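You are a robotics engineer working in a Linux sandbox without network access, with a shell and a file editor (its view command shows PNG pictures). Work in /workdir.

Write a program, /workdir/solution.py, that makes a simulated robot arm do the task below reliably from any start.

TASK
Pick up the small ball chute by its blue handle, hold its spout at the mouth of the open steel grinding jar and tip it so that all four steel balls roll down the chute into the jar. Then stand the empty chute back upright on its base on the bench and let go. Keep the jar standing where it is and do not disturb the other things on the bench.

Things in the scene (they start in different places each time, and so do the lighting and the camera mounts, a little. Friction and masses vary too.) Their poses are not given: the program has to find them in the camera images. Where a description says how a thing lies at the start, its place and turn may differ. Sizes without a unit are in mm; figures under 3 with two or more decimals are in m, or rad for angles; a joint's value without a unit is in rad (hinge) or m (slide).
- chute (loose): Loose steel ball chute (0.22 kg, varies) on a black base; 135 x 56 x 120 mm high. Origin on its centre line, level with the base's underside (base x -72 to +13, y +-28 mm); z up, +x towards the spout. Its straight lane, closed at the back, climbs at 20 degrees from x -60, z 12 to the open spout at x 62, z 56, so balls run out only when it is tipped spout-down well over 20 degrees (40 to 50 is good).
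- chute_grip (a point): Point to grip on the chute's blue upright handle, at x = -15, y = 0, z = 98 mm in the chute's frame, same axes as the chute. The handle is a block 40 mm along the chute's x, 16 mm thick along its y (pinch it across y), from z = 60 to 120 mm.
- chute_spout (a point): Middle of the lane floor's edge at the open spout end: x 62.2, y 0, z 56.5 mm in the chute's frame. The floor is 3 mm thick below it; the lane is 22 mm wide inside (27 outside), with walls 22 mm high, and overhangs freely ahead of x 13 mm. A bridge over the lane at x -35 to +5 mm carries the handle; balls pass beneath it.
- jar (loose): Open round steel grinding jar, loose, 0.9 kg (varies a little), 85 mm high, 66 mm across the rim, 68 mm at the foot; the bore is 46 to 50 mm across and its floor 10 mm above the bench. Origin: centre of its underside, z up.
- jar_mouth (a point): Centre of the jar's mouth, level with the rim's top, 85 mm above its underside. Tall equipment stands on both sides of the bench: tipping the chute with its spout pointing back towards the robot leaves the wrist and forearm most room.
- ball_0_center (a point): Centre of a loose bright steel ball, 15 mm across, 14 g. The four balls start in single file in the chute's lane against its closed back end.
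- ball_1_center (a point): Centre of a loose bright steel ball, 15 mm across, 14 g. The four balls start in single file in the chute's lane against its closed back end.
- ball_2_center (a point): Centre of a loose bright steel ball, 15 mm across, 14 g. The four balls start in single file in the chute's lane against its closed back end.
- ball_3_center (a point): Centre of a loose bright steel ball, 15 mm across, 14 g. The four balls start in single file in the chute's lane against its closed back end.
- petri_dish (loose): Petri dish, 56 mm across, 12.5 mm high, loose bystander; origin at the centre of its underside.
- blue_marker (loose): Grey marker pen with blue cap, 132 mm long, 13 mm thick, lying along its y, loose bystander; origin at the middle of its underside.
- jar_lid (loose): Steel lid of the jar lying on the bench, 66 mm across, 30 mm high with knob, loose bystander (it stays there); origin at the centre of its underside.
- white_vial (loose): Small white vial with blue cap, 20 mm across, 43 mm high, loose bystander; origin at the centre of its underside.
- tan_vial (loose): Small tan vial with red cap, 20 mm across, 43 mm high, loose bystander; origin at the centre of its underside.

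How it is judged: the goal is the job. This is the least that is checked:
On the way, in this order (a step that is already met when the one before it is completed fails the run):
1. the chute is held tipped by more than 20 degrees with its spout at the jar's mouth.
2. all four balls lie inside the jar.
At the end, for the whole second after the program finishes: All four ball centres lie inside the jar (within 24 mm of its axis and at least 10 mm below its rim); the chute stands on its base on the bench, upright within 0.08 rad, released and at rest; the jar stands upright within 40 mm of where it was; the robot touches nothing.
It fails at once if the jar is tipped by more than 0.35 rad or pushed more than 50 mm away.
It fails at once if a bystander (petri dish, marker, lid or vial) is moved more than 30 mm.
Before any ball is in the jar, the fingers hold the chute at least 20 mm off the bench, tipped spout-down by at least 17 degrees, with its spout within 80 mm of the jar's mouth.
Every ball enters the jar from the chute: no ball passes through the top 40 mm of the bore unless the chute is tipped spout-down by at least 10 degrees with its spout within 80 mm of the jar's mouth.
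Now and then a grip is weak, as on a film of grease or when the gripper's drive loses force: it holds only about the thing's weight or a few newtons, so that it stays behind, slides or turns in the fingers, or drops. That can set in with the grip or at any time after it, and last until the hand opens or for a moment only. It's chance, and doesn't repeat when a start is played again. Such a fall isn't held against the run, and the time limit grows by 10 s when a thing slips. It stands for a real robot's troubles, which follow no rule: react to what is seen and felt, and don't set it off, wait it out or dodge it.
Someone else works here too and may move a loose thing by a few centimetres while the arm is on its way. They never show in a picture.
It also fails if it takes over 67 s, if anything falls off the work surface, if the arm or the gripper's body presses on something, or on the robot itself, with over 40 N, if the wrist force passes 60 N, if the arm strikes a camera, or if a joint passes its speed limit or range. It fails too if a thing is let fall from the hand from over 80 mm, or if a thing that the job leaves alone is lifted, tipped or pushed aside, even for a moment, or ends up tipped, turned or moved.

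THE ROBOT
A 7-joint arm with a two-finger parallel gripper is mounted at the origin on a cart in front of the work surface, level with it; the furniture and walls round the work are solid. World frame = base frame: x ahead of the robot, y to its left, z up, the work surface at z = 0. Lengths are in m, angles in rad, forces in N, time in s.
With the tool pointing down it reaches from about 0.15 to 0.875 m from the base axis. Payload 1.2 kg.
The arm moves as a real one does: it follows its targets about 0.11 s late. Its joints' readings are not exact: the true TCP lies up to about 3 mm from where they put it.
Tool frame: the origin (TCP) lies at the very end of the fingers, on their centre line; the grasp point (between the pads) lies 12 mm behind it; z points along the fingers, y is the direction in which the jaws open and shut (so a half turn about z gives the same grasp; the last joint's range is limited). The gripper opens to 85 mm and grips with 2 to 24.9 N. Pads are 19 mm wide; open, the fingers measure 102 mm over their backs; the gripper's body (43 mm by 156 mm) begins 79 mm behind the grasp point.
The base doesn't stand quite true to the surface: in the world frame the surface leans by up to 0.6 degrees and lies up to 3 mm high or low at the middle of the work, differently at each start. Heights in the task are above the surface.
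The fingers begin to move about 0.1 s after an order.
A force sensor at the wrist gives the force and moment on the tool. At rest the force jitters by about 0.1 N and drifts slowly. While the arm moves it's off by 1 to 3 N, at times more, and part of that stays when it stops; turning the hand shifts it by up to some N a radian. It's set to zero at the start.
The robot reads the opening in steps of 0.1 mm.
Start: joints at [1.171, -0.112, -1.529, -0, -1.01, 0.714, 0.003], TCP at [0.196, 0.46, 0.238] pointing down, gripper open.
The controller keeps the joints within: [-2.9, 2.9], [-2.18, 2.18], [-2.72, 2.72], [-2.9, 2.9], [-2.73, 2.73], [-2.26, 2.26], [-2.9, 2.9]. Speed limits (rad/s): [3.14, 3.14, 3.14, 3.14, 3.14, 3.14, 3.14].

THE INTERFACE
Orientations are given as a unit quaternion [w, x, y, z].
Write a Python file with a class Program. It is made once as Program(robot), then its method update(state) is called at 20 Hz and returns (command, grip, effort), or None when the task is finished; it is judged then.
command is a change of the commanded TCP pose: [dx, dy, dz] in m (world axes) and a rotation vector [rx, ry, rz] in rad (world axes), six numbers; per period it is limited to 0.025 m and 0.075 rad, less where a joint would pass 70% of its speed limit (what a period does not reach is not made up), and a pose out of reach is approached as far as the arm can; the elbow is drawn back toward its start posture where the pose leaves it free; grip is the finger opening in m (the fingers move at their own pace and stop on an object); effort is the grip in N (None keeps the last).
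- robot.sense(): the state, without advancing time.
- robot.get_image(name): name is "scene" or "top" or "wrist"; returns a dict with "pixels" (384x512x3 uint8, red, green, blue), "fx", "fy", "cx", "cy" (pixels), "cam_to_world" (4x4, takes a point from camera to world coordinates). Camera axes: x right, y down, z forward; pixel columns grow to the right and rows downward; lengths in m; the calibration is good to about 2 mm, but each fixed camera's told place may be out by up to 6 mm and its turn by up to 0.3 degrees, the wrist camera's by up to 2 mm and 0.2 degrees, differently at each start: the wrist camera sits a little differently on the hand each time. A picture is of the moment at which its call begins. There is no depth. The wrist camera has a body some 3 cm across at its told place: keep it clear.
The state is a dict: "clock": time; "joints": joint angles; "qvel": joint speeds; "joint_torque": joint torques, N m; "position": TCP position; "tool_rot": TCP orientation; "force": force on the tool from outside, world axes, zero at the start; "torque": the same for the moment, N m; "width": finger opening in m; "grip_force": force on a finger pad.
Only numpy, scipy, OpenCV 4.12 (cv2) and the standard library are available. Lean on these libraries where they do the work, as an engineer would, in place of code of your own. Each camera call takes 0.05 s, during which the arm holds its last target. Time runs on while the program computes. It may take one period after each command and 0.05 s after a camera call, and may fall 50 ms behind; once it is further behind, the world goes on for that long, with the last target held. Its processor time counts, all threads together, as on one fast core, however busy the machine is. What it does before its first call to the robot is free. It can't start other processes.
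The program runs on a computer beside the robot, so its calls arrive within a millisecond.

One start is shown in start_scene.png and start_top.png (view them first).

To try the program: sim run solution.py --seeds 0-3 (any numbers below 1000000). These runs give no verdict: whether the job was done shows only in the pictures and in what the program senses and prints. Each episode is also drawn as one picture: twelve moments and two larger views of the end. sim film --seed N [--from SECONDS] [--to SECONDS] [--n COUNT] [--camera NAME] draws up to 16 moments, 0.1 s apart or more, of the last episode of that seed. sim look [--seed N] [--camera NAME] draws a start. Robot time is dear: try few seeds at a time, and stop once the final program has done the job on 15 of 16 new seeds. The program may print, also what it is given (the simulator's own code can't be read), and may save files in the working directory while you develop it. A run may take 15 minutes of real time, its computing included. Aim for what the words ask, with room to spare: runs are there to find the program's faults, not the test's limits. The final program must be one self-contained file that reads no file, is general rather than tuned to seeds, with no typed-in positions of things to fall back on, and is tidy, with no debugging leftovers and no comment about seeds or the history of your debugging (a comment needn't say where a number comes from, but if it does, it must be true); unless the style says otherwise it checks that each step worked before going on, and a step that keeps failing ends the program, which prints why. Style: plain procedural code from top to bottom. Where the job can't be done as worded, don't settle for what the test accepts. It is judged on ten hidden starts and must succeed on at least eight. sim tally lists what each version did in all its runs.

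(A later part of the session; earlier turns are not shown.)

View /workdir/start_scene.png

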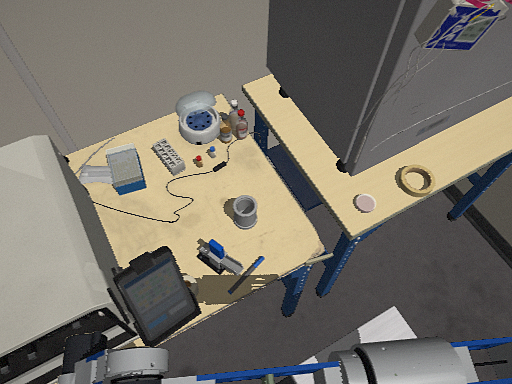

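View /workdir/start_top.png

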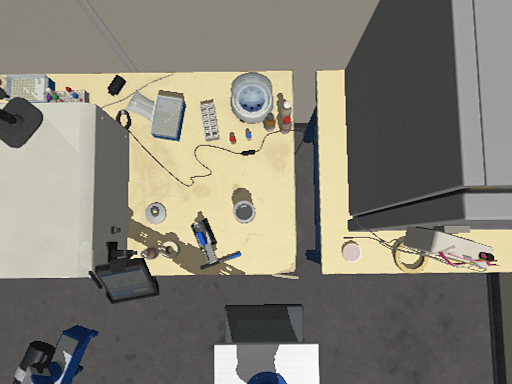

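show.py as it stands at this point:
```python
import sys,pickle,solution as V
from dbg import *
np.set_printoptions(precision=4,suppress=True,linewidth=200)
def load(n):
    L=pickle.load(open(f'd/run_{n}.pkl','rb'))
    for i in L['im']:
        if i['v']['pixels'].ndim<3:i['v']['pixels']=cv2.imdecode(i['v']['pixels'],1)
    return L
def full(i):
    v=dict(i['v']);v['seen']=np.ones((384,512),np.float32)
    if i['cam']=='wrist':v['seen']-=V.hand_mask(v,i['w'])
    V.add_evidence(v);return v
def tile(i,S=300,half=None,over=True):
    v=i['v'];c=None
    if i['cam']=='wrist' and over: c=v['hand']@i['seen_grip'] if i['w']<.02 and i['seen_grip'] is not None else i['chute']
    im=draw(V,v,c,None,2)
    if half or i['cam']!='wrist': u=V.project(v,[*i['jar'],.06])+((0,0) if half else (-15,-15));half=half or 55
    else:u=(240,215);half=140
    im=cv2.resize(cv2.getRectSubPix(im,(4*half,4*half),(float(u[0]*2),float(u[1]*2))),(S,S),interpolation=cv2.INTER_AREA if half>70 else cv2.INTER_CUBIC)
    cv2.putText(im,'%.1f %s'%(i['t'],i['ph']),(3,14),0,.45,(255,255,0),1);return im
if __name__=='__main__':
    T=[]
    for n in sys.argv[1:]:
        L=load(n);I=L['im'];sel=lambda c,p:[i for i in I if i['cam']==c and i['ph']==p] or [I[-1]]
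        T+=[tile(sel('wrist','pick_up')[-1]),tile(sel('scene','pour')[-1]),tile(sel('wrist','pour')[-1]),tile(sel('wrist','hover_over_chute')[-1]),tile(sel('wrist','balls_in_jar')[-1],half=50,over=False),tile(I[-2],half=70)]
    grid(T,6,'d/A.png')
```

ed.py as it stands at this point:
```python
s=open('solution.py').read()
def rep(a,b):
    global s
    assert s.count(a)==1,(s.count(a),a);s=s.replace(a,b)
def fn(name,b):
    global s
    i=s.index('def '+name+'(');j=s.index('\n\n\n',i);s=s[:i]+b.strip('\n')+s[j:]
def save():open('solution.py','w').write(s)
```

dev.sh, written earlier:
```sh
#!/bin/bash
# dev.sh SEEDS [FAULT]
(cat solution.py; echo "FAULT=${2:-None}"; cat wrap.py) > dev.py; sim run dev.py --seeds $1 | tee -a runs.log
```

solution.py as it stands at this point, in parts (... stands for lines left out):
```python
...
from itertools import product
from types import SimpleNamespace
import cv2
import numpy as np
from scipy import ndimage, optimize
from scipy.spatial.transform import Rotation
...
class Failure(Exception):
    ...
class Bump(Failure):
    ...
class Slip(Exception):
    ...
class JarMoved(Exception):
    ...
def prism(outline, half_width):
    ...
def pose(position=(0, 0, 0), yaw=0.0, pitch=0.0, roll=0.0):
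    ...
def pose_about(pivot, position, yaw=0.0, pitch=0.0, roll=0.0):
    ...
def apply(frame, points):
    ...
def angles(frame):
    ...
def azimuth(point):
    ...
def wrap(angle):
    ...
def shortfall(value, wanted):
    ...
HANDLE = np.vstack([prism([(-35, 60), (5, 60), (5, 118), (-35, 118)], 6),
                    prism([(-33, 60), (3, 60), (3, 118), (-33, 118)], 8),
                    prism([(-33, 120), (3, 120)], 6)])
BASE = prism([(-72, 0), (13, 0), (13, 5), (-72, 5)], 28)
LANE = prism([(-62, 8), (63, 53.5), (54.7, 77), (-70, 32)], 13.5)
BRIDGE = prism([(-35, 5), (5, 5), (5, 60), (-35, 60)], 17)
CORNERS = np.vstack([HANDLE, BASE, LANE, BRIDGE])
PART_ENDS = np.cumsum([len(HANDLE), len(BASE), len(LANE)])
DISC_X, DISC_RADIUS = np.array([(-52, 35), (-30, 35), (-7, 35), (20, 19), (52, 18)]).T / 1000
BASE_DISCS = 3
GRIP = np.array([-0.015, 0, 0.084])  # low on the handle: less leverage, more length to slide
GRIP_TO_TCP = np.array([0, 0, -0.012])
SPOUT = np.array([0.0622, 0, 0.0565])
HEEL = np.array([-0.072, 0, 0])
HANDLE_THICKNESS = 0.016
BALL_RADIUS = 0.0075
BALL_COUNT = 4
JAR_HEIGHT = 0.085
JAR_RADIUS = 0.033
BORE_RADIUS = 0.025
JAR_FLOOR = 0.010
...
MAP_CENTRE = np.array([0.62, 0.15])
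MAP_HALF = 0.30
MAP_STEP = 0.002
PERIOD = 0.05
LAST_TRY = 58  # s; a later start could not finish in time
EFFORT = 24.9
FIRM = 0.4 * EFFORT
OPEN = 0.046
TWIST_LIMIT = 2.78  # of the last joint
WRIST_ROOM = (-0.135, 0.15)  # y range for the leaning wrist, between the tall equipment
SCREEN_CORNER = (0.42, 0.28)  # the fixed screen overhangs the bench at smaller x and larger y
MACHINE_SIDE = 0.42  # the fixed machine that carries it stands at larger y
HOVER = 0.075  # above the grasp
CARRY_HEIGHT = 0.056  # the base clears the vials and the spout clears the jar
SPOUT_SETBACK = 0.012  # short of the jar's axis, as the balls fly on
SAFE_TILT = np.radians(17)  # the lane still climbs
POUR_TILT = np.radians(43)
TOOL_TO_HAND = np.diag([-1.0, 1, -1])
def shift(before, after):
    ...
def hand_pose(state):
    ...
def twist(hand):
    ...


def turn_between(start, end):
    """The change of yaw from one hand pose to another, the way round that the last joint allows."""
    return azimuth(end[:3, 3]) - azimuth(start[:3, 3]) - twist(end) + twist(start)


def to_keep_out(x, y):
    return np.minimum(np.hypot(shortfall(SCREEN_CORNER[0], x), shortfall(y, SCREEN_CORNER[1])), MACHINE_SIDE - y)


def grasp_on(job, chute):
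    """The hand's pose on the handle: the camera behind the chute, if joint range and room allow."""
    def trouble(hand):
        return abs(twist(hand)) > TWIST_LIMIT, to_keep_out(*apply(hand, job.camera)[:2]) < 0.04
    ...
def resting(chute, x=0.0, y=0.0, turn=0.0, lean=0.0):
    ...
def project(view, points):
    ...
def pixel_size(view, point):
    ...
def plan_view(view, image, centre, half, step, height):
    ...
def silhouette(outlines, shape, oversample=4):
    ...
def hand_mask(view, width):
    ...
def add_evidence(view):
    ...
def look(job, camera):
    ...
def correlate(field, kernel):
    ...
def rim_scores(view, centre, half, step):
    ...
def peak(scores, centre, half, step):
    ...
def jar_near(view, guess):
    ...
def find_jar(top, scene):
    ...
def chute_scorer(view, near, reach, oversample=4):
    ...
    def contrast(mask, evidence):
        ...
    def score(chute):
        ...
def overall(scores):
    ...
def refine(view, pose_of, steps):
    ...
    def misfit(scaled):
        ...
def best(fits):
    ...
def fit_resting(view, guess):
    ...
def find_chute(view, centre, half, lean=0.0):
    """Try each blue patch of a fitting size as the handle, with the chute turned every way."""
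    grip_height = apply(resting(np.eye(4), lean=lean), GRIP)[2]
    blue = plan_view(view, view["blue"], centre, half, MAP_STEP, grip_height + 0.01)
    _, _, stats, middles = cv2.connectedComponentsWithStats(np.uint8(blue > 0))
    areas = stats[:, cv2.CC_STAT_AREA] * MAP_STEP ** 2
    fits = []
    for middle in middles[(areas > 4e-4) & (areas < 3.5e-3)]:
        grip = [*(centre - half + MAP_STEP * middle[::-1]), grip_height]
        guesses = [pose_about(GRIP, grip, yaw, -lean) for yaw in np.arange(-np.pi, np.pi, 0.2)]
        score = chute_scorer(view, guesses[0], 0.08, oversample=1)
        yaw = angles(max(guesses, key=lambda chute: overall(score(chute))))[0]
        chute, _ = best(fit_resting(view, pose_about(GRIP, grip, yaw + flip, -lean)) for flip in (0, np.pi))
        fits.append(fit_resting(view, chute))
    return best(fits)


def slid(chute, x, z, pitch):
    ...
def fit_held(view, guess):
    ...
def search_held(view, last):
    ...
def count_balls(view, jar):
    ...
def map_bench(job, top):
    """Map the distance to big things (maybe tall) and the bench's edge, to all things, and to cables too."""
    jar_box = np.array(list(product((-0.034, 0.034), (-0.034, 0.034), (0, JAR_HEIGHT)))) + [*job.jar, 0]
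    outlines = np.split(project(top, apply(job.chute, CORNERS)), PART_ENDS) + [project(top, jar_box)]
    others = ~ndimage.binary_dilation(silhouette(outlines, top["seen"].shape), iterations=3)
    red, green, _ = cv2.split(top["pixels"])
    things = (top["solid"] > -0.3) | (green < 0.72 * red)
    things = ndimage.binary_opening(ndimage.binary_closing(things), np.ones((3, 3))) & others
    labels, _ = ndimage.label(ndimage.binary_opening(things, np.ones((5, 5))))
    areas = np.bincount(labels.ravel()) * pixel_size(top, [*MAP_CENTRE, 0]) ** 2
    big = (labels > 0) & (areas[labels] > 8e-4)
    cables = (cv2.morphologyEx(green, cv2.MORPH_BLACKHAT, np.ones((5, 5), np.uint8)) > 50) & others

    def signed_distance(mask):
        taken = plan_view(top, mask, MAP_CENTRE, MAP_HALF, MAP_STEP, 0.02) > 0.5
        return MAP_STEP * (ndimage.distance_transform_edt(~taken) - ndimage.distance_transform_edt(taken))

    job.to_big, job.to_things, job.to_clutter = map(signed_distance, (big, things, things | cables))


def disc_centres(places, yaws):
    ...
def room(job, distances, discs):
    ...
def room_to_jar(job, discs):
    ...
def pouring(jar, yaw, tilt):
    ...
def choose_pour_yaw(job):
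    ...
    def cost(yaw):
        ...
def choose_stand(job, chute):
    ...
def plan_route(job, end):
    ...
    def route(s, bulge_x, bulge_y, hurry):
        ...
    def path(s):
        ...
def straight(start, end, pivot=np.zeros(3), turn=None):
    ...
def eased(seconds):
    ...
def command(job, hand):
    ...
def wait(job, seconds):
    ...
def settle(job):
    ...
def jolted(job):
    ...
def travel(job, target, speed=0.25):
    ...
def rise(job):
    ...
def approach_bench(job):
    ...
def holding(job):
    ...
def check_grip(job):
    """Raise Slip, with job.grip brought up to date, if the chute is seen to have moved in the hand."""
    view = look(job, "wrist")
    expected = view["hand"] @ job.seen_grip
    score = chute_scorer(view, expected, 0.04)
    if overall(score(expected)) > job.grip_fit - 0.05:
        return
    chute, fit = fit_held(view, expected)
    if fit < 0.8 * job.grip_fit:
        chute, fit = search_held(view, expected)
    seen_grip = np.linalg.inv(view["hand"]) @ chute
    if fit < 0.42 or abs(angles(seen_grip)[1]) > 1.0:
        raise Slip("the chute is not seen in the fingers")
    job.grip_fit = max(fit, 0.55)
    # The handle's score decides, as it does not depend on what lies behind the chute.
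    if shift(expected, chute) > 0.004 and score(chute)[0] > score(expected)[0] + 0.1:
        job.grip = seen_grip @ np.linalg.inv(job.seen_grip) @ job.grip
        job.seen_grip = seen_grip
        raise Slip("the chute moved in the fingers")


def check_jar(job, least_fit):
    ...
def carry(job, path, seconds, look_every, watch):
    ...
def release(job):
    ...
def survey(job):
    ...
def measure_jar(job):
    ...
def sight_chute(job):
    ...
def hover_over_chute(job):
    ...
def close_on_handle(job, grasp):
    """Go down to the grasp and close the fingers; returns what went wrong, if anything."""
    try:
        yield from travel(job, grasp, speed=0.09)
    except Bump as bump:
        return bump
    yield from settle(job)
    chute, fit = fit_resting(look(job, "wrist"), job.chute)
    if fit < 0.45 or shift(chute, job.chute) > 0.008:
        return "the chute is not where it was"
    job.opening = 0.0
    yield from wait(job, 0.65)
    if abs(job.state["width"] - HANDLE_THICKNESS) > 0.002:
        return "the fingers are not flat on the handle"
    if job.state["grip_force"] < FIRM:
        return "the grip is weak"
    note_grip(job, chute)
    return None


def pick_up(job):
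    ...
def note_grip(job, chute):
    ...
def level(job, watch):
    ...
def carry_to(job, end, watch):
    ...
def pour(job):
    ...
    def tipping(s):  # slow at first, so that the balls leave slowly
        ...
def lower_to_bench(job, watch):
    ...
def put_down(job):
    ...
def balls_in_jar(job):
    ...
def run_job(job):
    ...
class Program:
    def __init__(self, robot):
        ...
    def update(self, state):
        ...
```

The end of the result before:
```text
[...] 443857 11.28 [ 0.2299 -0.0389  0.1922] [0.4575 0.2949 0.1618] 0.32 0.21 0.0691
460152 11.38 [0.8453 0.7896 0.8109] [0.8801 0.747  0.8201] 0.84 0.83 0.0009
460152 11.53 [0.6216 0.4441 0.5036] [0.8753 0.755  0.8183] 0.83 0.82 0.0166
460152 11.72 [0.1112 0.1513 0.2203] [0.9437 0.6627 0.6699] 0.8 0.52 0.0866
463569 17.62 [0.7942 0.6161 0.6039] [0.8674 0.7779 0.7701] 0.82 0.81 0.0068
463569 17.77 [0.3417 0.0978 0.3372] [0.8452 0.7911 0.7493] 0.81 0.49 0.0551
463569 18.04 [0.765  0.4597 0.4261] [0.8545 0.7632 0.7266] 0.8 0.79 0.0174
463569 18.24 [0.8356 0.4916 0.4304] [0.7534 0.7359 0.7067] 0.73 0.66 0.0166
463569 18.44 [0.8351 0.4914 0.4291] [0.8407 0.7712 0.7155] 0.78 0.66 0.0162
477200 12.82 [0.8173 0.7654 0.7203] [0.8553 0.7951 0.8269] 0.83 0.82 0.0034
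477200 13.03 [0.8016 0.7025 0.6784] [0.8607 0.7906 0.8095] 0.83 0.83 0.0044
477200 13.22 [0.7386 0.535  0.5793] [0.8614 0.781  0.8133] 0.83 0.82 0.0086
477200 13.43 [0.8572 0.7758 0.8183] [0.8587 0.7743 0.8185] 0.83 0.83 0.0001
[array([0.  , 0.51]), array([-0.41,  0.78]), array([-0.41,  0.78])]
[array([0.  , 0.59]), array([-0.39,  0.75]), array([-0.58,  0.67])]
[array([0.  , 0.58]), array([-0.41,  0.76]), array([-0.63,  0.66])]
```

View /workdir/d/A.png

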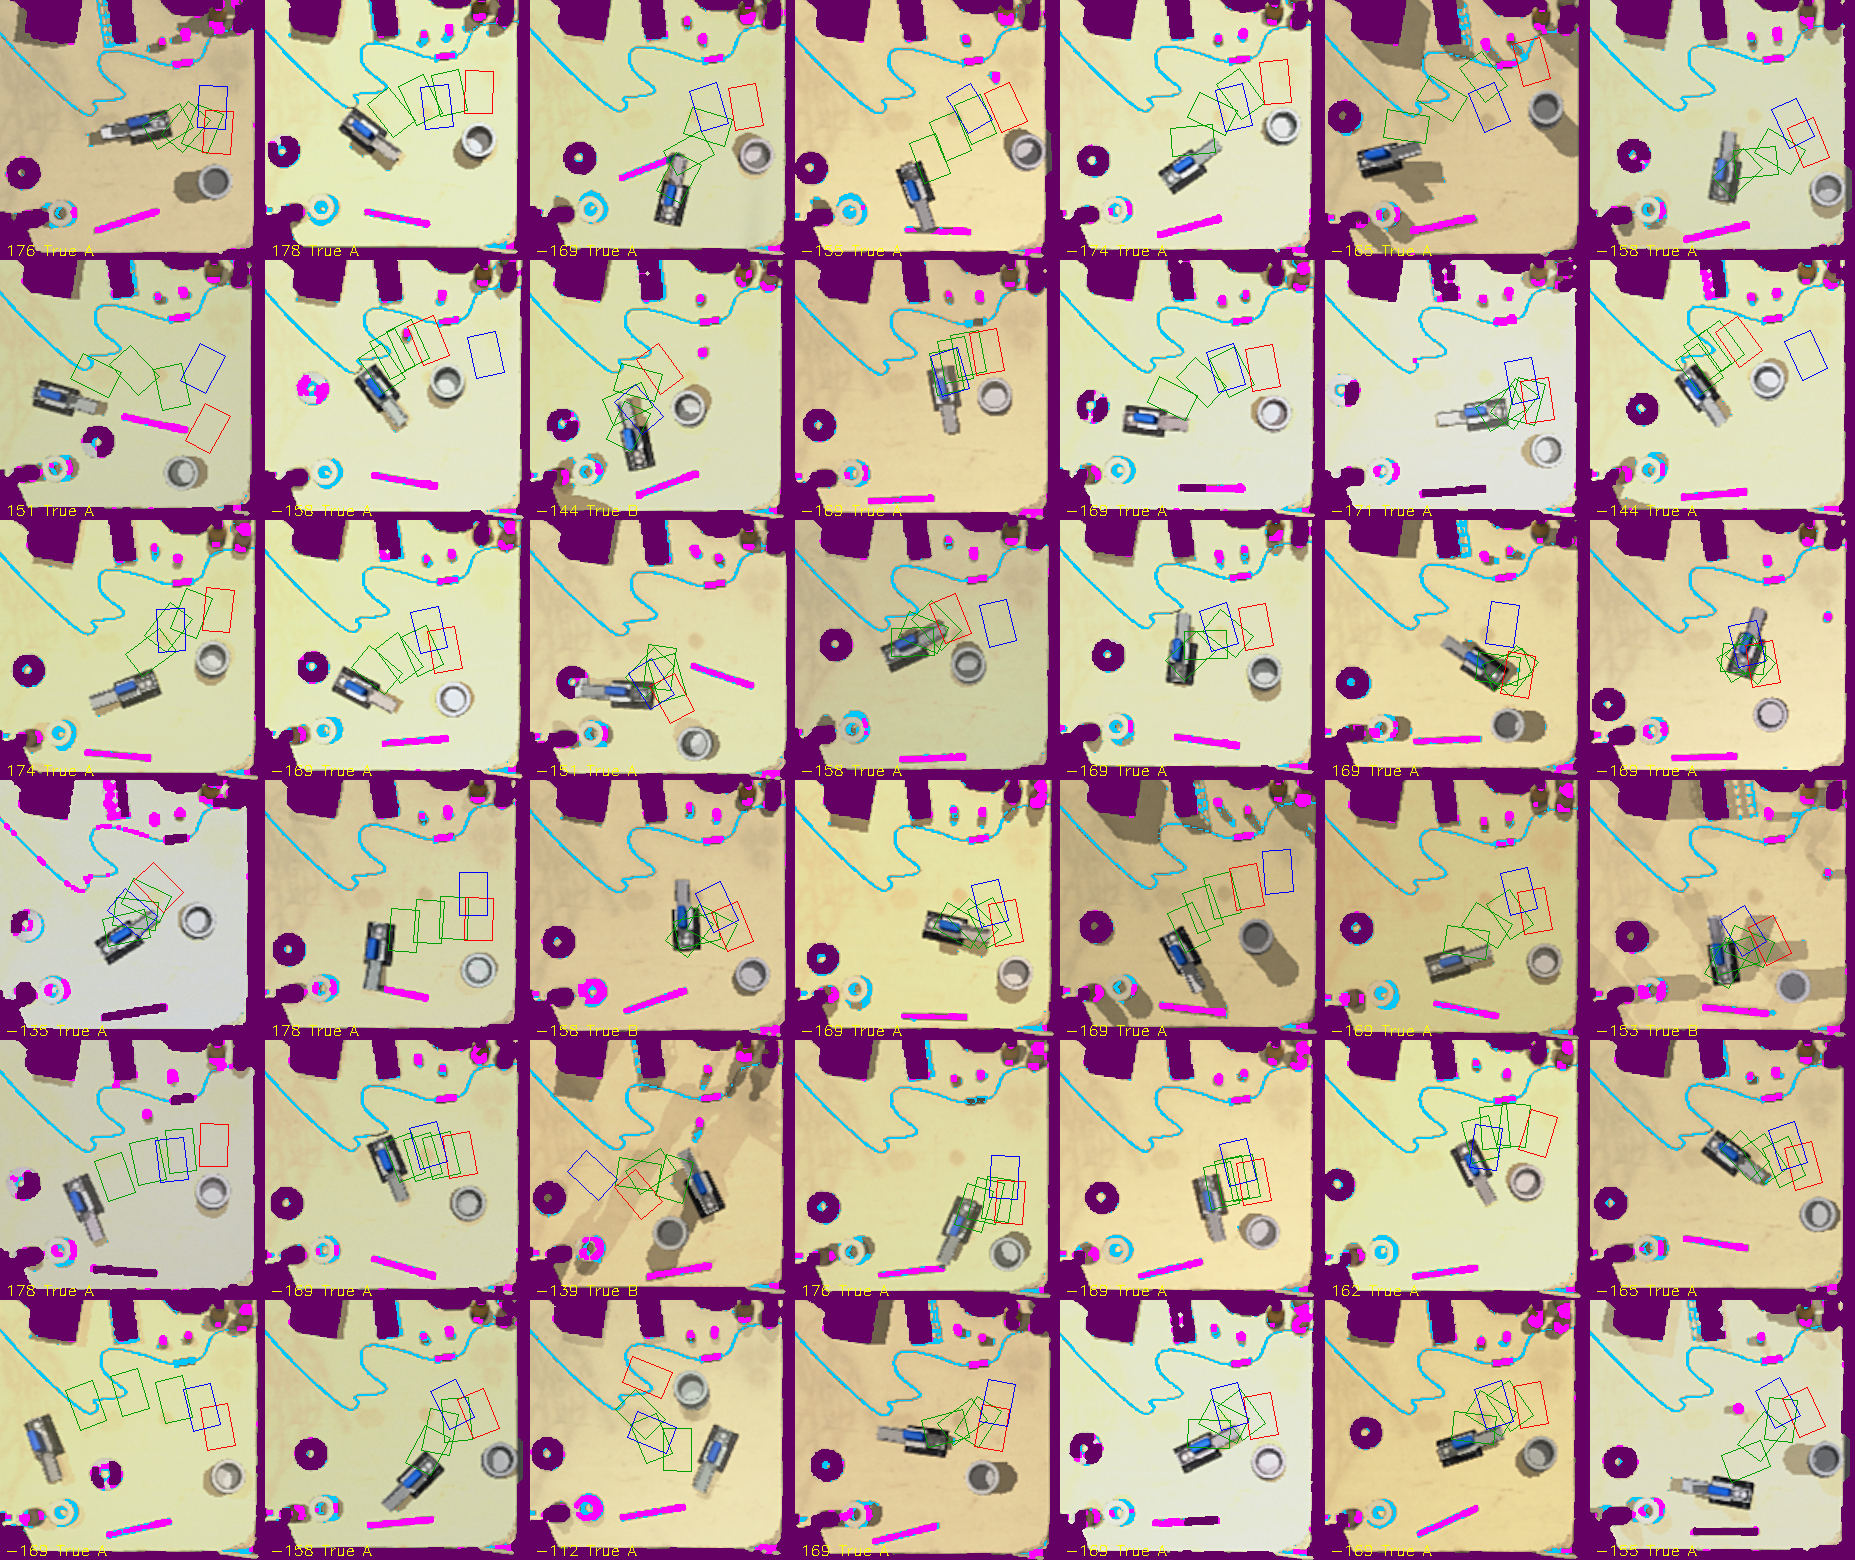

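```bash
cd /workdir; export OMP_NUM_THREADS=1; cat > t7.py <<'E'
from show import *
for n in sys.argv[1:]:
  o=[];g=None
  for i in load(n)['im']:
    if i['cam']=='wrist' and i['w']<.02:
      v=full(i)
      if i['ph']=='pick_up':v0=v;g=None;continue
      if g is None:g=np.linalg.inv(v0['hand'])@V.fit_held(v0,v0['hand']@i['seen_grip'])[0]
      e=v['hand']@g;c,f=V.fit_held(v,e);s=V.chute_scorer(v,e,.04);o.append([V.shift(e,c)*1e3,V.overall(s(c)-s(e)),*(s(c)-s(e))])
  print(n,np.max(o,0))
E
echo 449031 435279 442960 452847 437465 441560 459533 437209 442198 449104 | xargs -n3 -P4 python3 t7.py
```

```text
449104 [2.0264 0.0406 0.0287 0.0143 0.094 ]
452847 [2.6174 0.0166 0.0258 0.0312 0.0079]
437465 [1.2654 0.0089 0.0112 0.012  0.0238]
441560 [5.4144 0.0358 0.0344 0.009  0.0794]
459533 [1.8153 0.0202 0.03   0.0278 0.0301]
437209 [3.0109 0.0328 0.061  0.026  0.0379]
442198 [3.0818 0.0465 0.0412 0.0034 0.0932]
449031 [4.9581 0.0688 0.0429 0.0556 0.131 ]
435279 [2.7543 0.0365 0.0658 0.0171 0.0532]
442960 [3.0928 0.0191 0.0264 0.0139 0.0174]
```

```bash
cd /workdir; python3 - <<'E'
from ed import *
rep('''    # The handle's score decides, as it does not depend on what lies behind the chute.
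    if shift(expected, chute) > 0.004 and score(chute)[0] > score(expected)[0] + 0.1:''','''    handle_gain, base_gain, _ = score(chute) - score(expected)  # the outline depends on what lies behind
    if shift(expected, chute) > 0.004 and handle_gain + base_gain > 0.18:''')
rep('''    red, green, _ = cv2.split(top["pixels"])''','''    red, green, blue = cv2.split(top["pixels"])''')
rep('(green < 0.72 * red)','(blue < 0.38 * red)  # red and amber pass for yellow')
rep('fit < 0.42 or','fit < 0.45 or')
save()
import glob,os
F=sorted(glob.glob('d/start_*'));N=sorted(F,key=os.path.getmtime)[-24:]
print([30+N.index(F[k]) for k in(7,30,35)])
w=open('wrap.py').read().replace('if REV:','if REV==1:')+'''
if REV==2:
    _mj=measure_jar
    def measure_jar(job):
        yield from _mj(job)
        job.jar=job.jar+(-.025,.025);job.chute=pose([.03,-.025,0])@job.chute@pose(yaw=.3)
'''
open('wrap.py','w').write(w)
E
awk 'length>120' solution.py; sed -n '/--- planning/,$p' solution.py
```

```text
[38, 44, 37]
# ---------------------------------------------------------------- planning

def map_bench(job, top):
    """Map the distance to big things (maybe tall) and the bench's edge, to all things, and to cables too."""
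    jar_box = np.array(list(product((-0.034, 0.034), (-0.034, 0.034), (0, JAR_HEIGHT)))) + [*job.jar, 0]
    outlines = np.split(project(top, apply(job.chute, CORNERS)), PART_ENDS) + [project(top, jar_box)]
    others = ~ndimage.binary_dilation(silhouette(outlines, top["seen"].shape), iterations=3)
    red, green, blue = cv2.split(top["pixels"])
    things = (top["solid"] > -0.3) | (blue < 0.38 * red)  # red and amber pass for yellow
    things = ndimage.binary_opening(ndimage.binary_closing(things), np.ones((3, 3))) & others
    labels, _ = ndimage.label(ndimage.binary_opening(things, np.ones((5, 5))))
    areas = np.bincount(labels.ravel()) * pixel_size(top, [*MAP_CENTRE, 0]) ** 2
    big = (labels > 0) & (areas[labels] > 8e-4)
    cables = (cv2.morphologyEx(green, cv2.MORPH_BLACKHAT, np.ones((5, 5), np.uint8)) > 50) & others

    def signed_distance(mask):
        taken = plan_view(top, mask, MAP_CENTRE, MAP_HALF, MAP_STEP, 0.02) > 0.5
        return MAP_STEP * (ndimage.distance_transform_edt(~taken) - ndimage.distance_transform_edt(taken))

    job.to_big, job.to_things, job.to_clutter = map(signed_distance, (big, things, things | cables))


def disc_centres(places, yaws):
    forward = np.stack([np.cos(yaws), np.sin(yaws)], axis=-1)
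    return places[..., None, :] + DISC_X[:, None] * forward[..., None, :]


def room(job, distances, discs):
    """The gap between each of the chute's discs and what a map shows."""
    cells = np.moveaxis((discs + job.top_error - MAP_CENTRE + MAP_HALF) / MAP_STEP, -1, 0)
    return ndimage.map_coordinates(distances, cells, order=1, cval=-0.05) - DISC_RADIUS


def room_to_jar(job, discs):
    return np.linalg.norm(discs - job.jar, axis=-1) - JAR_RADIUS - DISC_RADIUS


def pouring(jar, yaw, tilt):
    """The chute with its spout over the jar's mouth, sinking towards the rim as it tips."""
    height = np.interp(tilt, [0, SAFE_TILT, POUR_TILT],
                       [CARRY_HEIGHT + SPOUT[2], JAR_HEIGHT + 0.012, JAR_HEIGHT + 0.006])
    return pose_about(SPOUT, apply(pose([*jar, height], yaw), [-SPOUT_SETBACK, 0, 0]), yaw, tilt)


def choose_pour_yaw(job):
    """Spout towards the robot, turned aside as far as the things behind the jar and the wrist need."""
    def cost(yaw):
        chute = pouring(job.jar, yaw, 0)
        hand = chute @ np.linalg.inv(job.grip)
        discs = disc_centres(chute[:2, 3], yaw)
        wrist_y = job.jar[1] + 0.2 * np.sin(yaw)
        return (0.6 * wrap(yaw - np.pi) ** 2 + 0.2 * abs(turn_between(job.goal, hand))
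                + 10 * shortfall(room(job, job.to_things, discs), 0.03).max()
                + (shortfall(room(job, job.to_big, discs), 0.04).max() / 0.02) ** 2
                + ((wrist_y - np.clip(wrist_y, *WRIST_ROOM)) / 0.015) ** 2
                + 100 * (abs(twist(hand)) > TWIST_LIMIT))

    return min(np.pi + np.arange(-0.7, 1.5, 0.04), key=cost)


def choose_stand(job, chute):
    """The nearest place on the bench with room for the chute, without turning the last joint."""
    offsets = np.array(list(product(np.linspace(-0.2, 0.2, 41), repeat=2)))
    places = chute[:2, 3] + offsets
    yaws = angles(chute)[0] + azimuth(places.T) - azimuth(chute[:2, 3])
    discs = disc_centres(places, yaws)
    crowding = (shortfall(room(job, job.to_clutter, discs), 0.022).max(axis=1)
                + shortfall(room_to_jar(job, discs), 0.018).max(axis=1) + shortfall(to_keep_out(*places.T), 0.15))
    near_edge = shortfall(room(job, job.to_big, discs), 0.05).max(axis=1)
    choice = np.argmin(np.linalg.norm(offsets, axis=1) + near_edge + 20 * crowding)
    return pose([*places[choice], 0], yaws[choice])


def plan_route(job, end):
    """A curve for the held chute, over bare bench if possible; its time; whether it misses the jar."""
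    start = job.goal @ job.grip
    turn = turn_between(job.goal, end @ np.linalg.inv(job.grip))
    yaw, pitch, roll = angles(start)

    def route(s, bulge_x, bulge_y, hurry):
        arch = 4 * s * (1 - s)
        x, y, z = (a + s * (b - a) for a, b in zip(start[:3, 3], end[:3, 3]))
        return x + arch * bulge_x, y + arch * bulge_y, z, yaw + turn * (s + arch * hurry)

    bulges = np.linspace(-0.18, 0.18, 19)
    options = np.array(list(product(bulges, bulges, (0, -0.2, 0.2))))
    samples = np.linspace(0, 1, 21)
    x, y, _, yaws = route(samples, *options.T[..., None])
    discs = disc_centres(np.stack([x, y], axis=-1), yaws)
    base_to_jar, lane_to_jar = np.split(room_to_jar(job, discs), [BASE_DISCS], axis=2)
    pace = np.hypot(np.diff(x), np.diff(y)).max(axis=1) / samples[1]
    crowding = (0.4 * shortfall(room(job, job.to_things, discs), 0.02).max(axis=2)
                + 5 * shortfall(room(job, job.to_big, discs), 0.015).max(axis=2)
                + 5 * shortfall(to_keep_out(x, y), 0.13)
                + 5 * shortfall(base_to_jar, 0.016).max(axis=2)
                + 0.1 * shortfall(lane_to_jar, 0.01).max(axis=2))  # the lane passes above the rim
    cost = pace + 0.1 * abs(options[:, 2]) + crowding.sum(axis=1)
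    choice = cost.argmin()

    def path(s):
        *position, heading = route(s, *options[choice])
        return pose(position, heading, (1 - s) * pitch, (1 - s) * roll)

    clearance = base_to_jar[choice].min(axis=1)
    seconds = max(0.6, pace[choice] / 0.16, abs(turn) / 0.75)
    return path, seconds, clearance.min() > min(0.006, clearance[0] - 0.002)


def straight(start, end, pivot=np.zeros(3), turn=None):
    """A path along which the body's point `pivot` runs straight while the body turns evenly."""
    first, change = angles(start), wrap(angles(end) - angles(start))
    if turn is not None:
        change[0] = turn
    return lambda s: pose_about(pivot, (1 - s) * apply(start, pivot) + s * apply(end, pivot), *(first + s * change))


# ---------------------------------------------------------------- moving

def eased(seconds):
    """Progress from 0 to 1, one value a period, starting and stopping gently."""
    return (1 - np.cos(np.linspace(0, np.pi, round(seconds / PERIOD) + 1)[1:])) / 2


def command(job, hand):
    """The command that takes the arm's target to a hand pose."""
    turn = Rotation.from_matrix(hand[:3, :3] @ job.goal[:3, :3].T).as_rotvec()
    step = np.r_[hand[:3, 3] - job.goal[:3, 3], turn]
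    job.goal = hand
    return step, job.opening, EFFORT


def wait(job, seconds):
    for _ in range(round(seconds / PERIOD)):
        yield command(job, job.goal)


def settle(job):
    """Let the arm catch up, and count further moves from where it has come to."""
    yield from wait(job, 0.3)
    job.goal = hand_pose(job.state)


def jolted(job):
    return np.linalg.norm(job.state["force"] - job.usual_force) > 9


def travel(job, target, speed=0.25):
    """Move the empty hand, stopping if it bumps into something."""
    turn = turn_between(job.goal, target)
    distance = np.linalg.norm(target[:3, 3] - job.goal[:3, 3])
    swing = np.hypot(turn, angles(target)[1] - angles(job.goal)[1])
    path = straight(job.goal, target, turn=turn)
    for s in eased(max(0.3 + distance / speed, swing / 0.85)):
        yield command(job, path(s))
        if s > 0.1 and jolted(job):
            yield command(job, hand_pose(job.state))
            raise Bump("the hand ran into something")


def rise(job):
    """Lift the open fingers clear of the handle."""
    yield from travel(job, pose([0, 0, shortfall(job.goal[2, 3], 0.165)]) @ job.goal)


def approach_bench(job):
    """Swing round close to the base, inside the screen that overhangs the bench."""
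    for bearing in (azimuth(job.goal[:3, 3]) - 0.15, 0.35):
        yield from travel(job, pose(yaw=bearing) @ pose([0.37, 0, 0.29]), speed=0.3)


# ---------------------------------------------------------------- holding the chute

def holding(job):
    return job.state["width"] > 0.6 * HANDLE_THICKNESS


def check_grip(job):
    """Raise Slip, with job.grip brought up to date, if the chute is seen to have moved in the hand."""
    view = look(job, "wrist")
    expected = view["hand"] @ job.seen_grip
    score = chute_scorer(view, expected, 0.04)
    if overall(score(expected)) > job.grip_fit - 0.05:
        return
    chute, fit = fit_held(view, expected)
    if fit < 0.8 * job.grip_fit:
        chute, fit = search_held(view, expected)
    seen_grip = np.linalg.inv(view["hand"]) @ chute
    if fit < 0.45 or abs(angles(seen_grip)[1]) > 1.0:
        raise Slip("the chute is not seen in the fingers")
    job.grip_fit = max(fit, 0.55)
    handle_gain, base_gain, _ = score(chute) - score(expected)  # the outline depends on what lies behind
    if shift(expected, chute) > 0.004 and handle_gain + base_gain > 0.18:
        job.grip = seen_grip @ np.linalg.inv(job.seen_grip) @ job.grip
        job.seen_grip = seen_grip
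        raise Slip("the chute moved in the fingers")


def check_jar(job, least_fit):
    """Raise JarMoved, with job.jar brought up to date, if the scene camera sees it elsewhere."""
    place, fit = jar_near(look(job, "scene"), job.jar + job.scene_error)
    if fit > least_fit and np.linalg.norm(place - job.scene_error - job.jar) > 0.004:
        job.jar = place - job.scene_error
        raise JarMoved


def carry(job, path, seconds, look_every, watch):
    """Move the held chute along a path of chute poses; `watch` lists "grip", "force" and "jar" checks."""
    for tick, s in enumerate(eased(seconds), 1):
        yield command(job, path(s) @ np.linalg.inv(job.grip))
        if not holding(job):
            raise Slip("the chute left the fingers")
        if s > 0.1 and jolted(job):
            yield command(job, hand_pose(job.state))
            raise Slip("the chute knocked against something")
        if "grip" in watch and tick % look_every == 0:
            check_grip(job)
        if "force" in watch and job.state["grip_force"] < FIRM:
            raise Slip("the grip lost its force")
        if "jar" in watch and tick % 10 == 1:
            check_jar(job, 0.55)  # strict, as the arm may be hiding it


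def release(job):
    job.opening = OPEN
    for _ in range(40):
        yield command(job, job.goal)
        if job.state["width"] > OPEN - 0.004:
            return
    raise Failure("the fingers do not open")


# ---------------------------------------------------------------- the steps of the job

def survey(job):
    """Find the jar and the chute with the fixed cameras and map the rest of the bench."""
    for _ in range(3):
        top = look(job, "top")
        job.jar, jar_fit = find_jar(top, look(job, "scene"))
        job.chute, chute_fit = find_chute(top, MAP_CENTRE, MAP_HALF)
        if jar_fit > 0.35 and chute_fit > 0.45:
            map_bench(job, top)
            return
    raise Failure("the fixed cameras do not show both the jar and the chute")


def measure_jar(job):
    """Place the jar with the wrist camera, and learn how far out the fixed cameras are."""
    job.opening = 0.085
    top_place = job.jar
    for attempt in range(3):
        above = job.jar
        yield from travel(job, pose([above[0] + 0.02, above[1], 0.175 + 0.02 * attempt]))
        yield from settle(job)
        place, fit = jar_near(look(job, "wrist"), above)
        scene_place, scene_fit = jar_near(look(job, "scene"), above)
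        if fit > 0.25:
            job.jar, job.scene_error = place, scene_place - place
            if scene_fit > 0.25 and np.linalg.norm(job.scene_error) < 0.02 and np.linalg.norm(place - above) < 0.025:
                if np.linalg.norm(top_place - place) < 0.016:  # any more, and the jar was moved
                    job.top_error = top_place - place
                job.opening = OPEN
                return
    raise Failure("the wrist and scene cameras do not agree on the jar")


def sight_chute(job):
    """Update job.chute from above: standing, or leaning back on the jar after a fall."""
    view = look(job, "wrist")
    near = apply(job.chute, GRIP)[:2]
    chute, fit = best([fit_resting(view, resting(job.chute)), find_chute(view, near, 0.09)])
    if job.slipped:
        leaning, leaning_fit = best(find_chute(view, near, 0.09, lean) for lean in (0.3, 0.6))
        if leaning_fit > fit + 0.05 and angles(leaning)[1] < -0.08:
            chute, fit = leaning, leaning_fit
    if fit > 0.45:
        job.chute = chute
    return fit > 0.45


def hover_over_chute(job):
    """Follow the chute until the hand is lined up above its handle; returns the grasp below."""
    height = HOVER
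    for _ in range(5):
        aimed_at = job.chute
        yield from travel(job, grasp_on(job, aimed_at) @ pose([0, 0, height]))
        yield from settle(job)
        if not sight_chute(job):
            height += 0.02
        elif shift(aimed_at, job.chute) < 0.015:
            return job.chute @ np.linalg.inv(aimed_at) @ grasp_on(job, aimed_at)
    raise Failure("the wrist camera shows no standing or leaning chute")


def close_on_handle(job, grasp):
    """Go down to the grasp and close the fingers; returns what went wrong, if anything."""
    try:
        yield from travel(job, grasp, speed=0.09)
    except Bump as bump:
        return bump
    yield from settle(job)
    chute, fit = fit_resting(look(job, "wrist"), job.chute)
    if fit < 0.45 or shift(chute, job.chute) > 0.008:
        return "the chute is not where it was"
    job.opening = 0.0
    yield from wait(job, 0.65)
    if abs(job.state["width"] - HANDLE_THICKNESS) > 0.002:
        return "the fingers are not flat on the handle"
    if job.state["grip_force"] < FIRM:
        return "the grip is weak"
    note_grip(job, chute)
    return None


def pick_up(job):
    for _ in range(4):
        grasp = yield from hover_over_chute(job)
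        trouble = yield from close_on_handle(job, grasp)
        if trouble is None:
            return
        print(f"Gripping again: {trouble}.")
        yield from release(job)
        yield from rise(job)
    raise Failure("the handle could not be gripped")


def note_grip(job, chute):
    """Record the chute's pose in the hand: as the pads centre it, and as the camera sees it."""
    view = look(job, "wrist")
    grip = np.linalg.inv(view["hand"]) @ chute
    yaw, pitch, _ = angles(grip)
    job.grip = pose(grip[:3, 3] * (1, 0, 1), np.pi * round(yaw / np.pi), pitch)
    held = view["hand"] @ job.grip
    held, _ = refine(view, lambda x, y: held @ pose([x, y, 0]), [0.002, 0.002])
    held, job.grip_fit = fit_held(view, held)
    job.seen_grip = np.linalg.inv(view["hand"]) @ held


def level(job, watch):
    """Bring the held chute upright at carrying height, with the spout staying over the same spot."""
    chute = job.goal @ job.grip
    yaw, pitch, _ = angles(chute)
    upright = pose_about(SPOUT, [*apply(chute, SPOUT)[:2], CARRY_HEIGHT + SPOUT[2]], yaw)
    if shift(chute, upright) > 0.004:
        yield from carry(job, straight(chute, upright, SPOUT), max(0.7, abs(pitch) / 0.65), 3, watch)


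def carry_to(job, end, watch):
    """Carry the upright chute round the jar or, if there is no way round, over it."""
    path, seconds, clear = plan_route(job, end)
    up = pose([0, 0, 0 if clear else JAR_HEIGHT + 0.015 - CARRY_HEIGHT])
    if not clear:
        yield from carry(job, straight(path(0), up @ path(0)), 0.6, 4, watch)
    yield from carry(job, lambda s: up @ path(s), seconds, 4, watch)
    if not clear:
        yield from carry(job, straight(up @ end, end), 0.6, 4, watch)


def pour(job):
    """Lift the chute, bring its spout to the jar's mouth and tip it."""
    watch = ["grip", "force"]
    yield from level(job, watch)
    for _ in range(4):
        try:
            yaw = choose_pour_yaw(job)
            yield from carry_to(job, pouring(job.jar, yaw, 0), watch + ["jar"])
            yield from settle(job)
            check_jar(job, 0.35)
            break
        except JarMoved:
            print("The jar was moved; following it.")
    else:
        yield from put_down(job)
        raise Failure("the jar keeps moving")
    yield from carry(job, straight(job.goal @ job.grip, pouring(job.jar, yaw, SAFE_TILT), SPOUT), 0.6, 2, watch)
    job.tipped = True

    def tipping(s):  # slow at first, so that the balls leave slowly
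        return pouring(job.jar, yaw, SAFE_TILT + (POUR_TILT - SAFE_TILT) * (s + s ** 3) / 2)

    yield from carry(job, tipping, 2.0, 2, watch)
    yield from carry(job, lambda s: tipping(1), 0.3, 2, watch)


def lower_to_bench(job, watch):
    """Bring the held chute down until the bench is felt: slowly all the way if it is unwatched."""
    chute = job.goal @ job.grip
    if "grip" in watch:
        just_above = pose([*chute[:2, 3], min(0.009, chute[2, 3])], angles(chute)[0])
        yield from carry(job, straight(chute, just_above), 0.7, 4, watch)
    yield from wait(job, 0.2)
    hanging = job.state["force"][2]
    while job.goal[2, 3] > 0.05:
        yield command(job, pose([0, 0, -0.0007]) @ job.goal)
        if job.state["force"][2] > hanging + 2:
            return
    raise Failure("the bench was not felt under the chute")


def put_down(job):
    """Stand the chute on a free spot, following it while it slips, let go and lift the hand clear."""
    for watch in [["grip"]] * 10 + [[]] * 2:
        chute = job.goal @ job.grip
        landed = job.slipped and apply(hand_pose(job.state) @ job.grip, BASE)[:, 2].min() < 0.003
        if landed or not holding(job):
            break
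        try:
            stand = choose_stand(job, chute)
            if np.linalg.norm(stand[:2, 3] - chute[:2, 3]) > 0.005 and shift(resting(chute), job.chute) > 0.008:
                yield from level(job, watch)
                yield from carry_to(job, pose([0, 0, CARRY_HEIGHT]) @ choose_stand(job, job.goal @ job.grip), watch)
            yield from lower_to_bench(job, watch)
            break
        except Slip as slip:
            if not job.slipped:
                print(f"Slip while setting down: {slip}.")
            job.slipped = True
    else:
        raise Failure("the chute could not be brought down to the bench")
    job.chute = resting(job.goal @ job.grip)
    yield from release(job)
    yield from rise(job)


def balls_in_jar(job):
    """Look straight down the bore and count; if some seem missing, again with the shadows shifted."""
    count = 0
    for turn in (0, -0.9):
        yield from travel(job, pose_about(job.camera * (1, 1, 0), [*job.jar, 0.16], azimuth(job.jar) + turn))
        yield from settle(job)
        view = look(job, "wrist")
        job.jar, fit = jar_near(view, job.jar)
        if fit < 0.25:
            raise Failure("the jar is not seen standing where it was")
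        count = max(count, count_balls(view, job.jar))
        if count in (0, BALL_COUNT):
            break
    return count


def run_job(job):
    job.goal = hand_pose(job.state)
    job.hand_in_camera = np.linalg.inv(job.robot.get_image("wrist")["cam_to_world"]) @ job.goal
    job.camera = np.linalg.inv(job.hand_in_camera)[:3, 3]
    survey(job)
    yield from approach_bench(job)
    yield from measure_jar(job)
    balls = full_pours = 0
    while job.state["clock"] < LAST_TRY:
        yield from pick_up(job)
        job.slipped = job.tipped = False
        if balls < BALL_COUNT:
            try:
                yield from pour(job)
                full_pours += 1
            except Slip as slip:
                print(f"Slip: {slip}; setting the chute down.")
                job.slipped = True
        yield from put_down(job)
        yield from hover_over_chute(job)
        if job.tipped:
            balls = yield from balls_in_jar(job)
        if balls == BALL_COUNT and abs(angles(job.chute)[1]) < 0.05:
            print("Done: four balls are in the jar and the chute stands on the bench.")
            return
        if balls < BALL_COUNT and full_pours == 2:
            raise Failure(f"only {balls} balls are seen in the jar after pouring twice")
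    raise Failure(f"no time is left for another try; {balls} balls are seen in the jar")


class Program:
    def __init__(self, robot):
        self.job = SimpleNamespace(robot=robot, opening=OPEN, slipped=False, usual_force=np.zeros(3),
                                   top_error=np.zeros(2))
        self.commands = run_job(self.job)

    def update(self, state):
        self.job.state = state
        self.job.usual_force += 0.1 * (state["force"] - self.job.usual_force)
        try:
            return next(self.commands, None)
        except Failure as failure:
            print(f"Stopped: {failure}.")
            return None
```

```bash
cd /workdir; python3 - <<'E'
from ed import *
rep('def level(job, watch):','''def back_off(job, watch):
    """If the chute has swung forward over the jar, draw it back until its base is clear of the rim."""
    chute = job.goal @ job.grip
    forward = pose(yaw=angles(chute)[0])[:2, 0]
    from_axis = apply(chute, SPOUT)[:2] - job.jar
    if np.linalg.norm(from_axis) < 2 * JAR_RADIUS and from_axis @ forward > 0:
        back = -(from_axis @ forward + SPOUT_SETBACK) * forward
        yield from carry(job, straight(chute, pose([*back, 0.004]) @ chute), 0.5, 3, watch)


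def level(job, watch):''')
rep('''                yield from level(job, watch)
''','''                yield from back_off(job, watch)
                yield from level(job, watch)
''')
rep('''            if np.linalg.norm(stand[:2, 3] - chute[:2, 3]) > 0.005 and shift(resting(chute), job.chute) > 0.008:''','''            over_old_place = shift(resting(chute), job.chute) < 0.008
            if not over_old_place and np.linalg.norm(stand[:2, 3] - chute[:2, 3]) > 0.005:''')
rep('areas > 4e-4','areas > 2.5e-4')
rep('def to_keep_out(x, y):\n','def to_keep_out(x, y):\n    """The distance from above to the fixed equipment on the left."""\n')
save()
E
./dev.sh 13; ./dev.sh 37-38; ./dev.sh 44;  ./dev.sh 24 None 2; ./dev.sh 25 "('tilt>42','weak',.5)"; ./dev.sh 26 "('tilt>24.5','weak',99)" 1; ./dev.sh 27 "('ph==\"level\" and 5<tilt<20','drop',.4)"
```

```text
seed 13: ran (25.62 s, 0.52 s of it while the program computed)
  peaks (forces smoothed over 0.04 s; joint_speed as a share of its limit): {'wrist_N': 4.19, 'joint_speed': 0.38}
  printed:
    Done: four balls are in the jar and the chute stands on the bench.
    d/run_473799.pkl
seed 13 drawn, picture: /workdir/pics/film_71_13.png
1 run
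seed 37: ran (24.66 s, 0.81 s of it while the program computed)
  peaks (forces smoothed over 0.04 s; joint_speed as a share of its limit): {'wrist_N': 3.72, 'joint_speed': 0.54}
  printed:
    Done: four balls are in the jar and the chute stands on the bench.
    d/run_472019.pkl
seed 38: ran (28.45 s, 0.6 s of it while the program computed)
  peaks (forces smoothed over 0.04 s; joint_speed as a share of its limit): {'wrist_N': 3.6, 'joint_speed': 0.42}
  printed:
    The jar was moved; following it.
    The jar was moved; following it.
    Done: four balls are in the jar and the chute stands on the bench.
    d/run_440080.pkl
seed 37 drawn, picture: /workdir/pics/film_73_37.png
seed 38 drawn, picture: /workdir/pics/film_73_38.png
2 run
seed 44: ran (30.87 s, 0.57 s of it while the program computed)
  peaks (forces smoothed over 0.04 s; joint_speed as a share of its limit): {'wrist_N': 3.24, 'joint_speed': 0.47}
  printed:
    Done: four balls are in the jar and the chute stands on the bench.
    d/run_460305.pkl
seed 44 drawn, picture: /workdir/pics/film_74_44.png
1 run
seed 24: ran (28.8 s, 0.8 s of it while the program computed)
  peaks (forces smoothed over 0.04 s; joint_speed as a share of its limit): {'wrist_N': 3.79, 'joint_speed': 0.42}
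  printed:
    The jar was moved; following it.
    Done: four balls are in the jar and the chute stands on the bench.
    d/run_455332.pkl
seed 24 drawn, picture: /workdir/pics/film_75_24.png
1 run
seed 25: ran (30.62 s, 1.17 s of it while the program computed)
  peaks (forces smoothed over 0.04 s; joint_speed as a share of its limit): {'wrist_N': 3.93, 'joint_speed': 0.35}
  printed:
    fault at 17.625
    Slip: the chute moved in the fingers; setting the chute down.
    Done: four balls are in the jar and the chute stands on the bench.
    d/run_458125.pkl
seed 25 drawn, picture: /workdir/pics/film_76_25.png
1 run
seed 26: ran (49.55 s, 1.8 s of it while the program computed)
  peaks (forces smoothed over 0.04 s; joint_speed as a share of its limit): {'wrist_N': 3.94, 'joint_speed': 0.5}
  printed:
    fault at 15.7833
    Slip: the chute moved in the fingers; setting the chute down.
    Done: four balls are in the jar and the chute stands on the bench.
    d/run_446758.pkl
seed 26 drawn, picture: /workdir/pics/film_77_26.png
1 run
seed 27: ran (32.01 s, 4.56 s of it while the program computed)
  peaks (forces smoothed over 0.04 s; joint_speed as a share of its limit): {'wrist_N': 3.1, 'joint_speed': 0.41}
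  printed:
    fault at 18.9
    Slip while setting down: the chute is not seen in the fingers.
    Done: four balls are in the jar and the chute stands on the bench.
    d/run_444810.pkl
seed 27 drawn, picture: /workdir/pics/film_78_27.png
1 run
```

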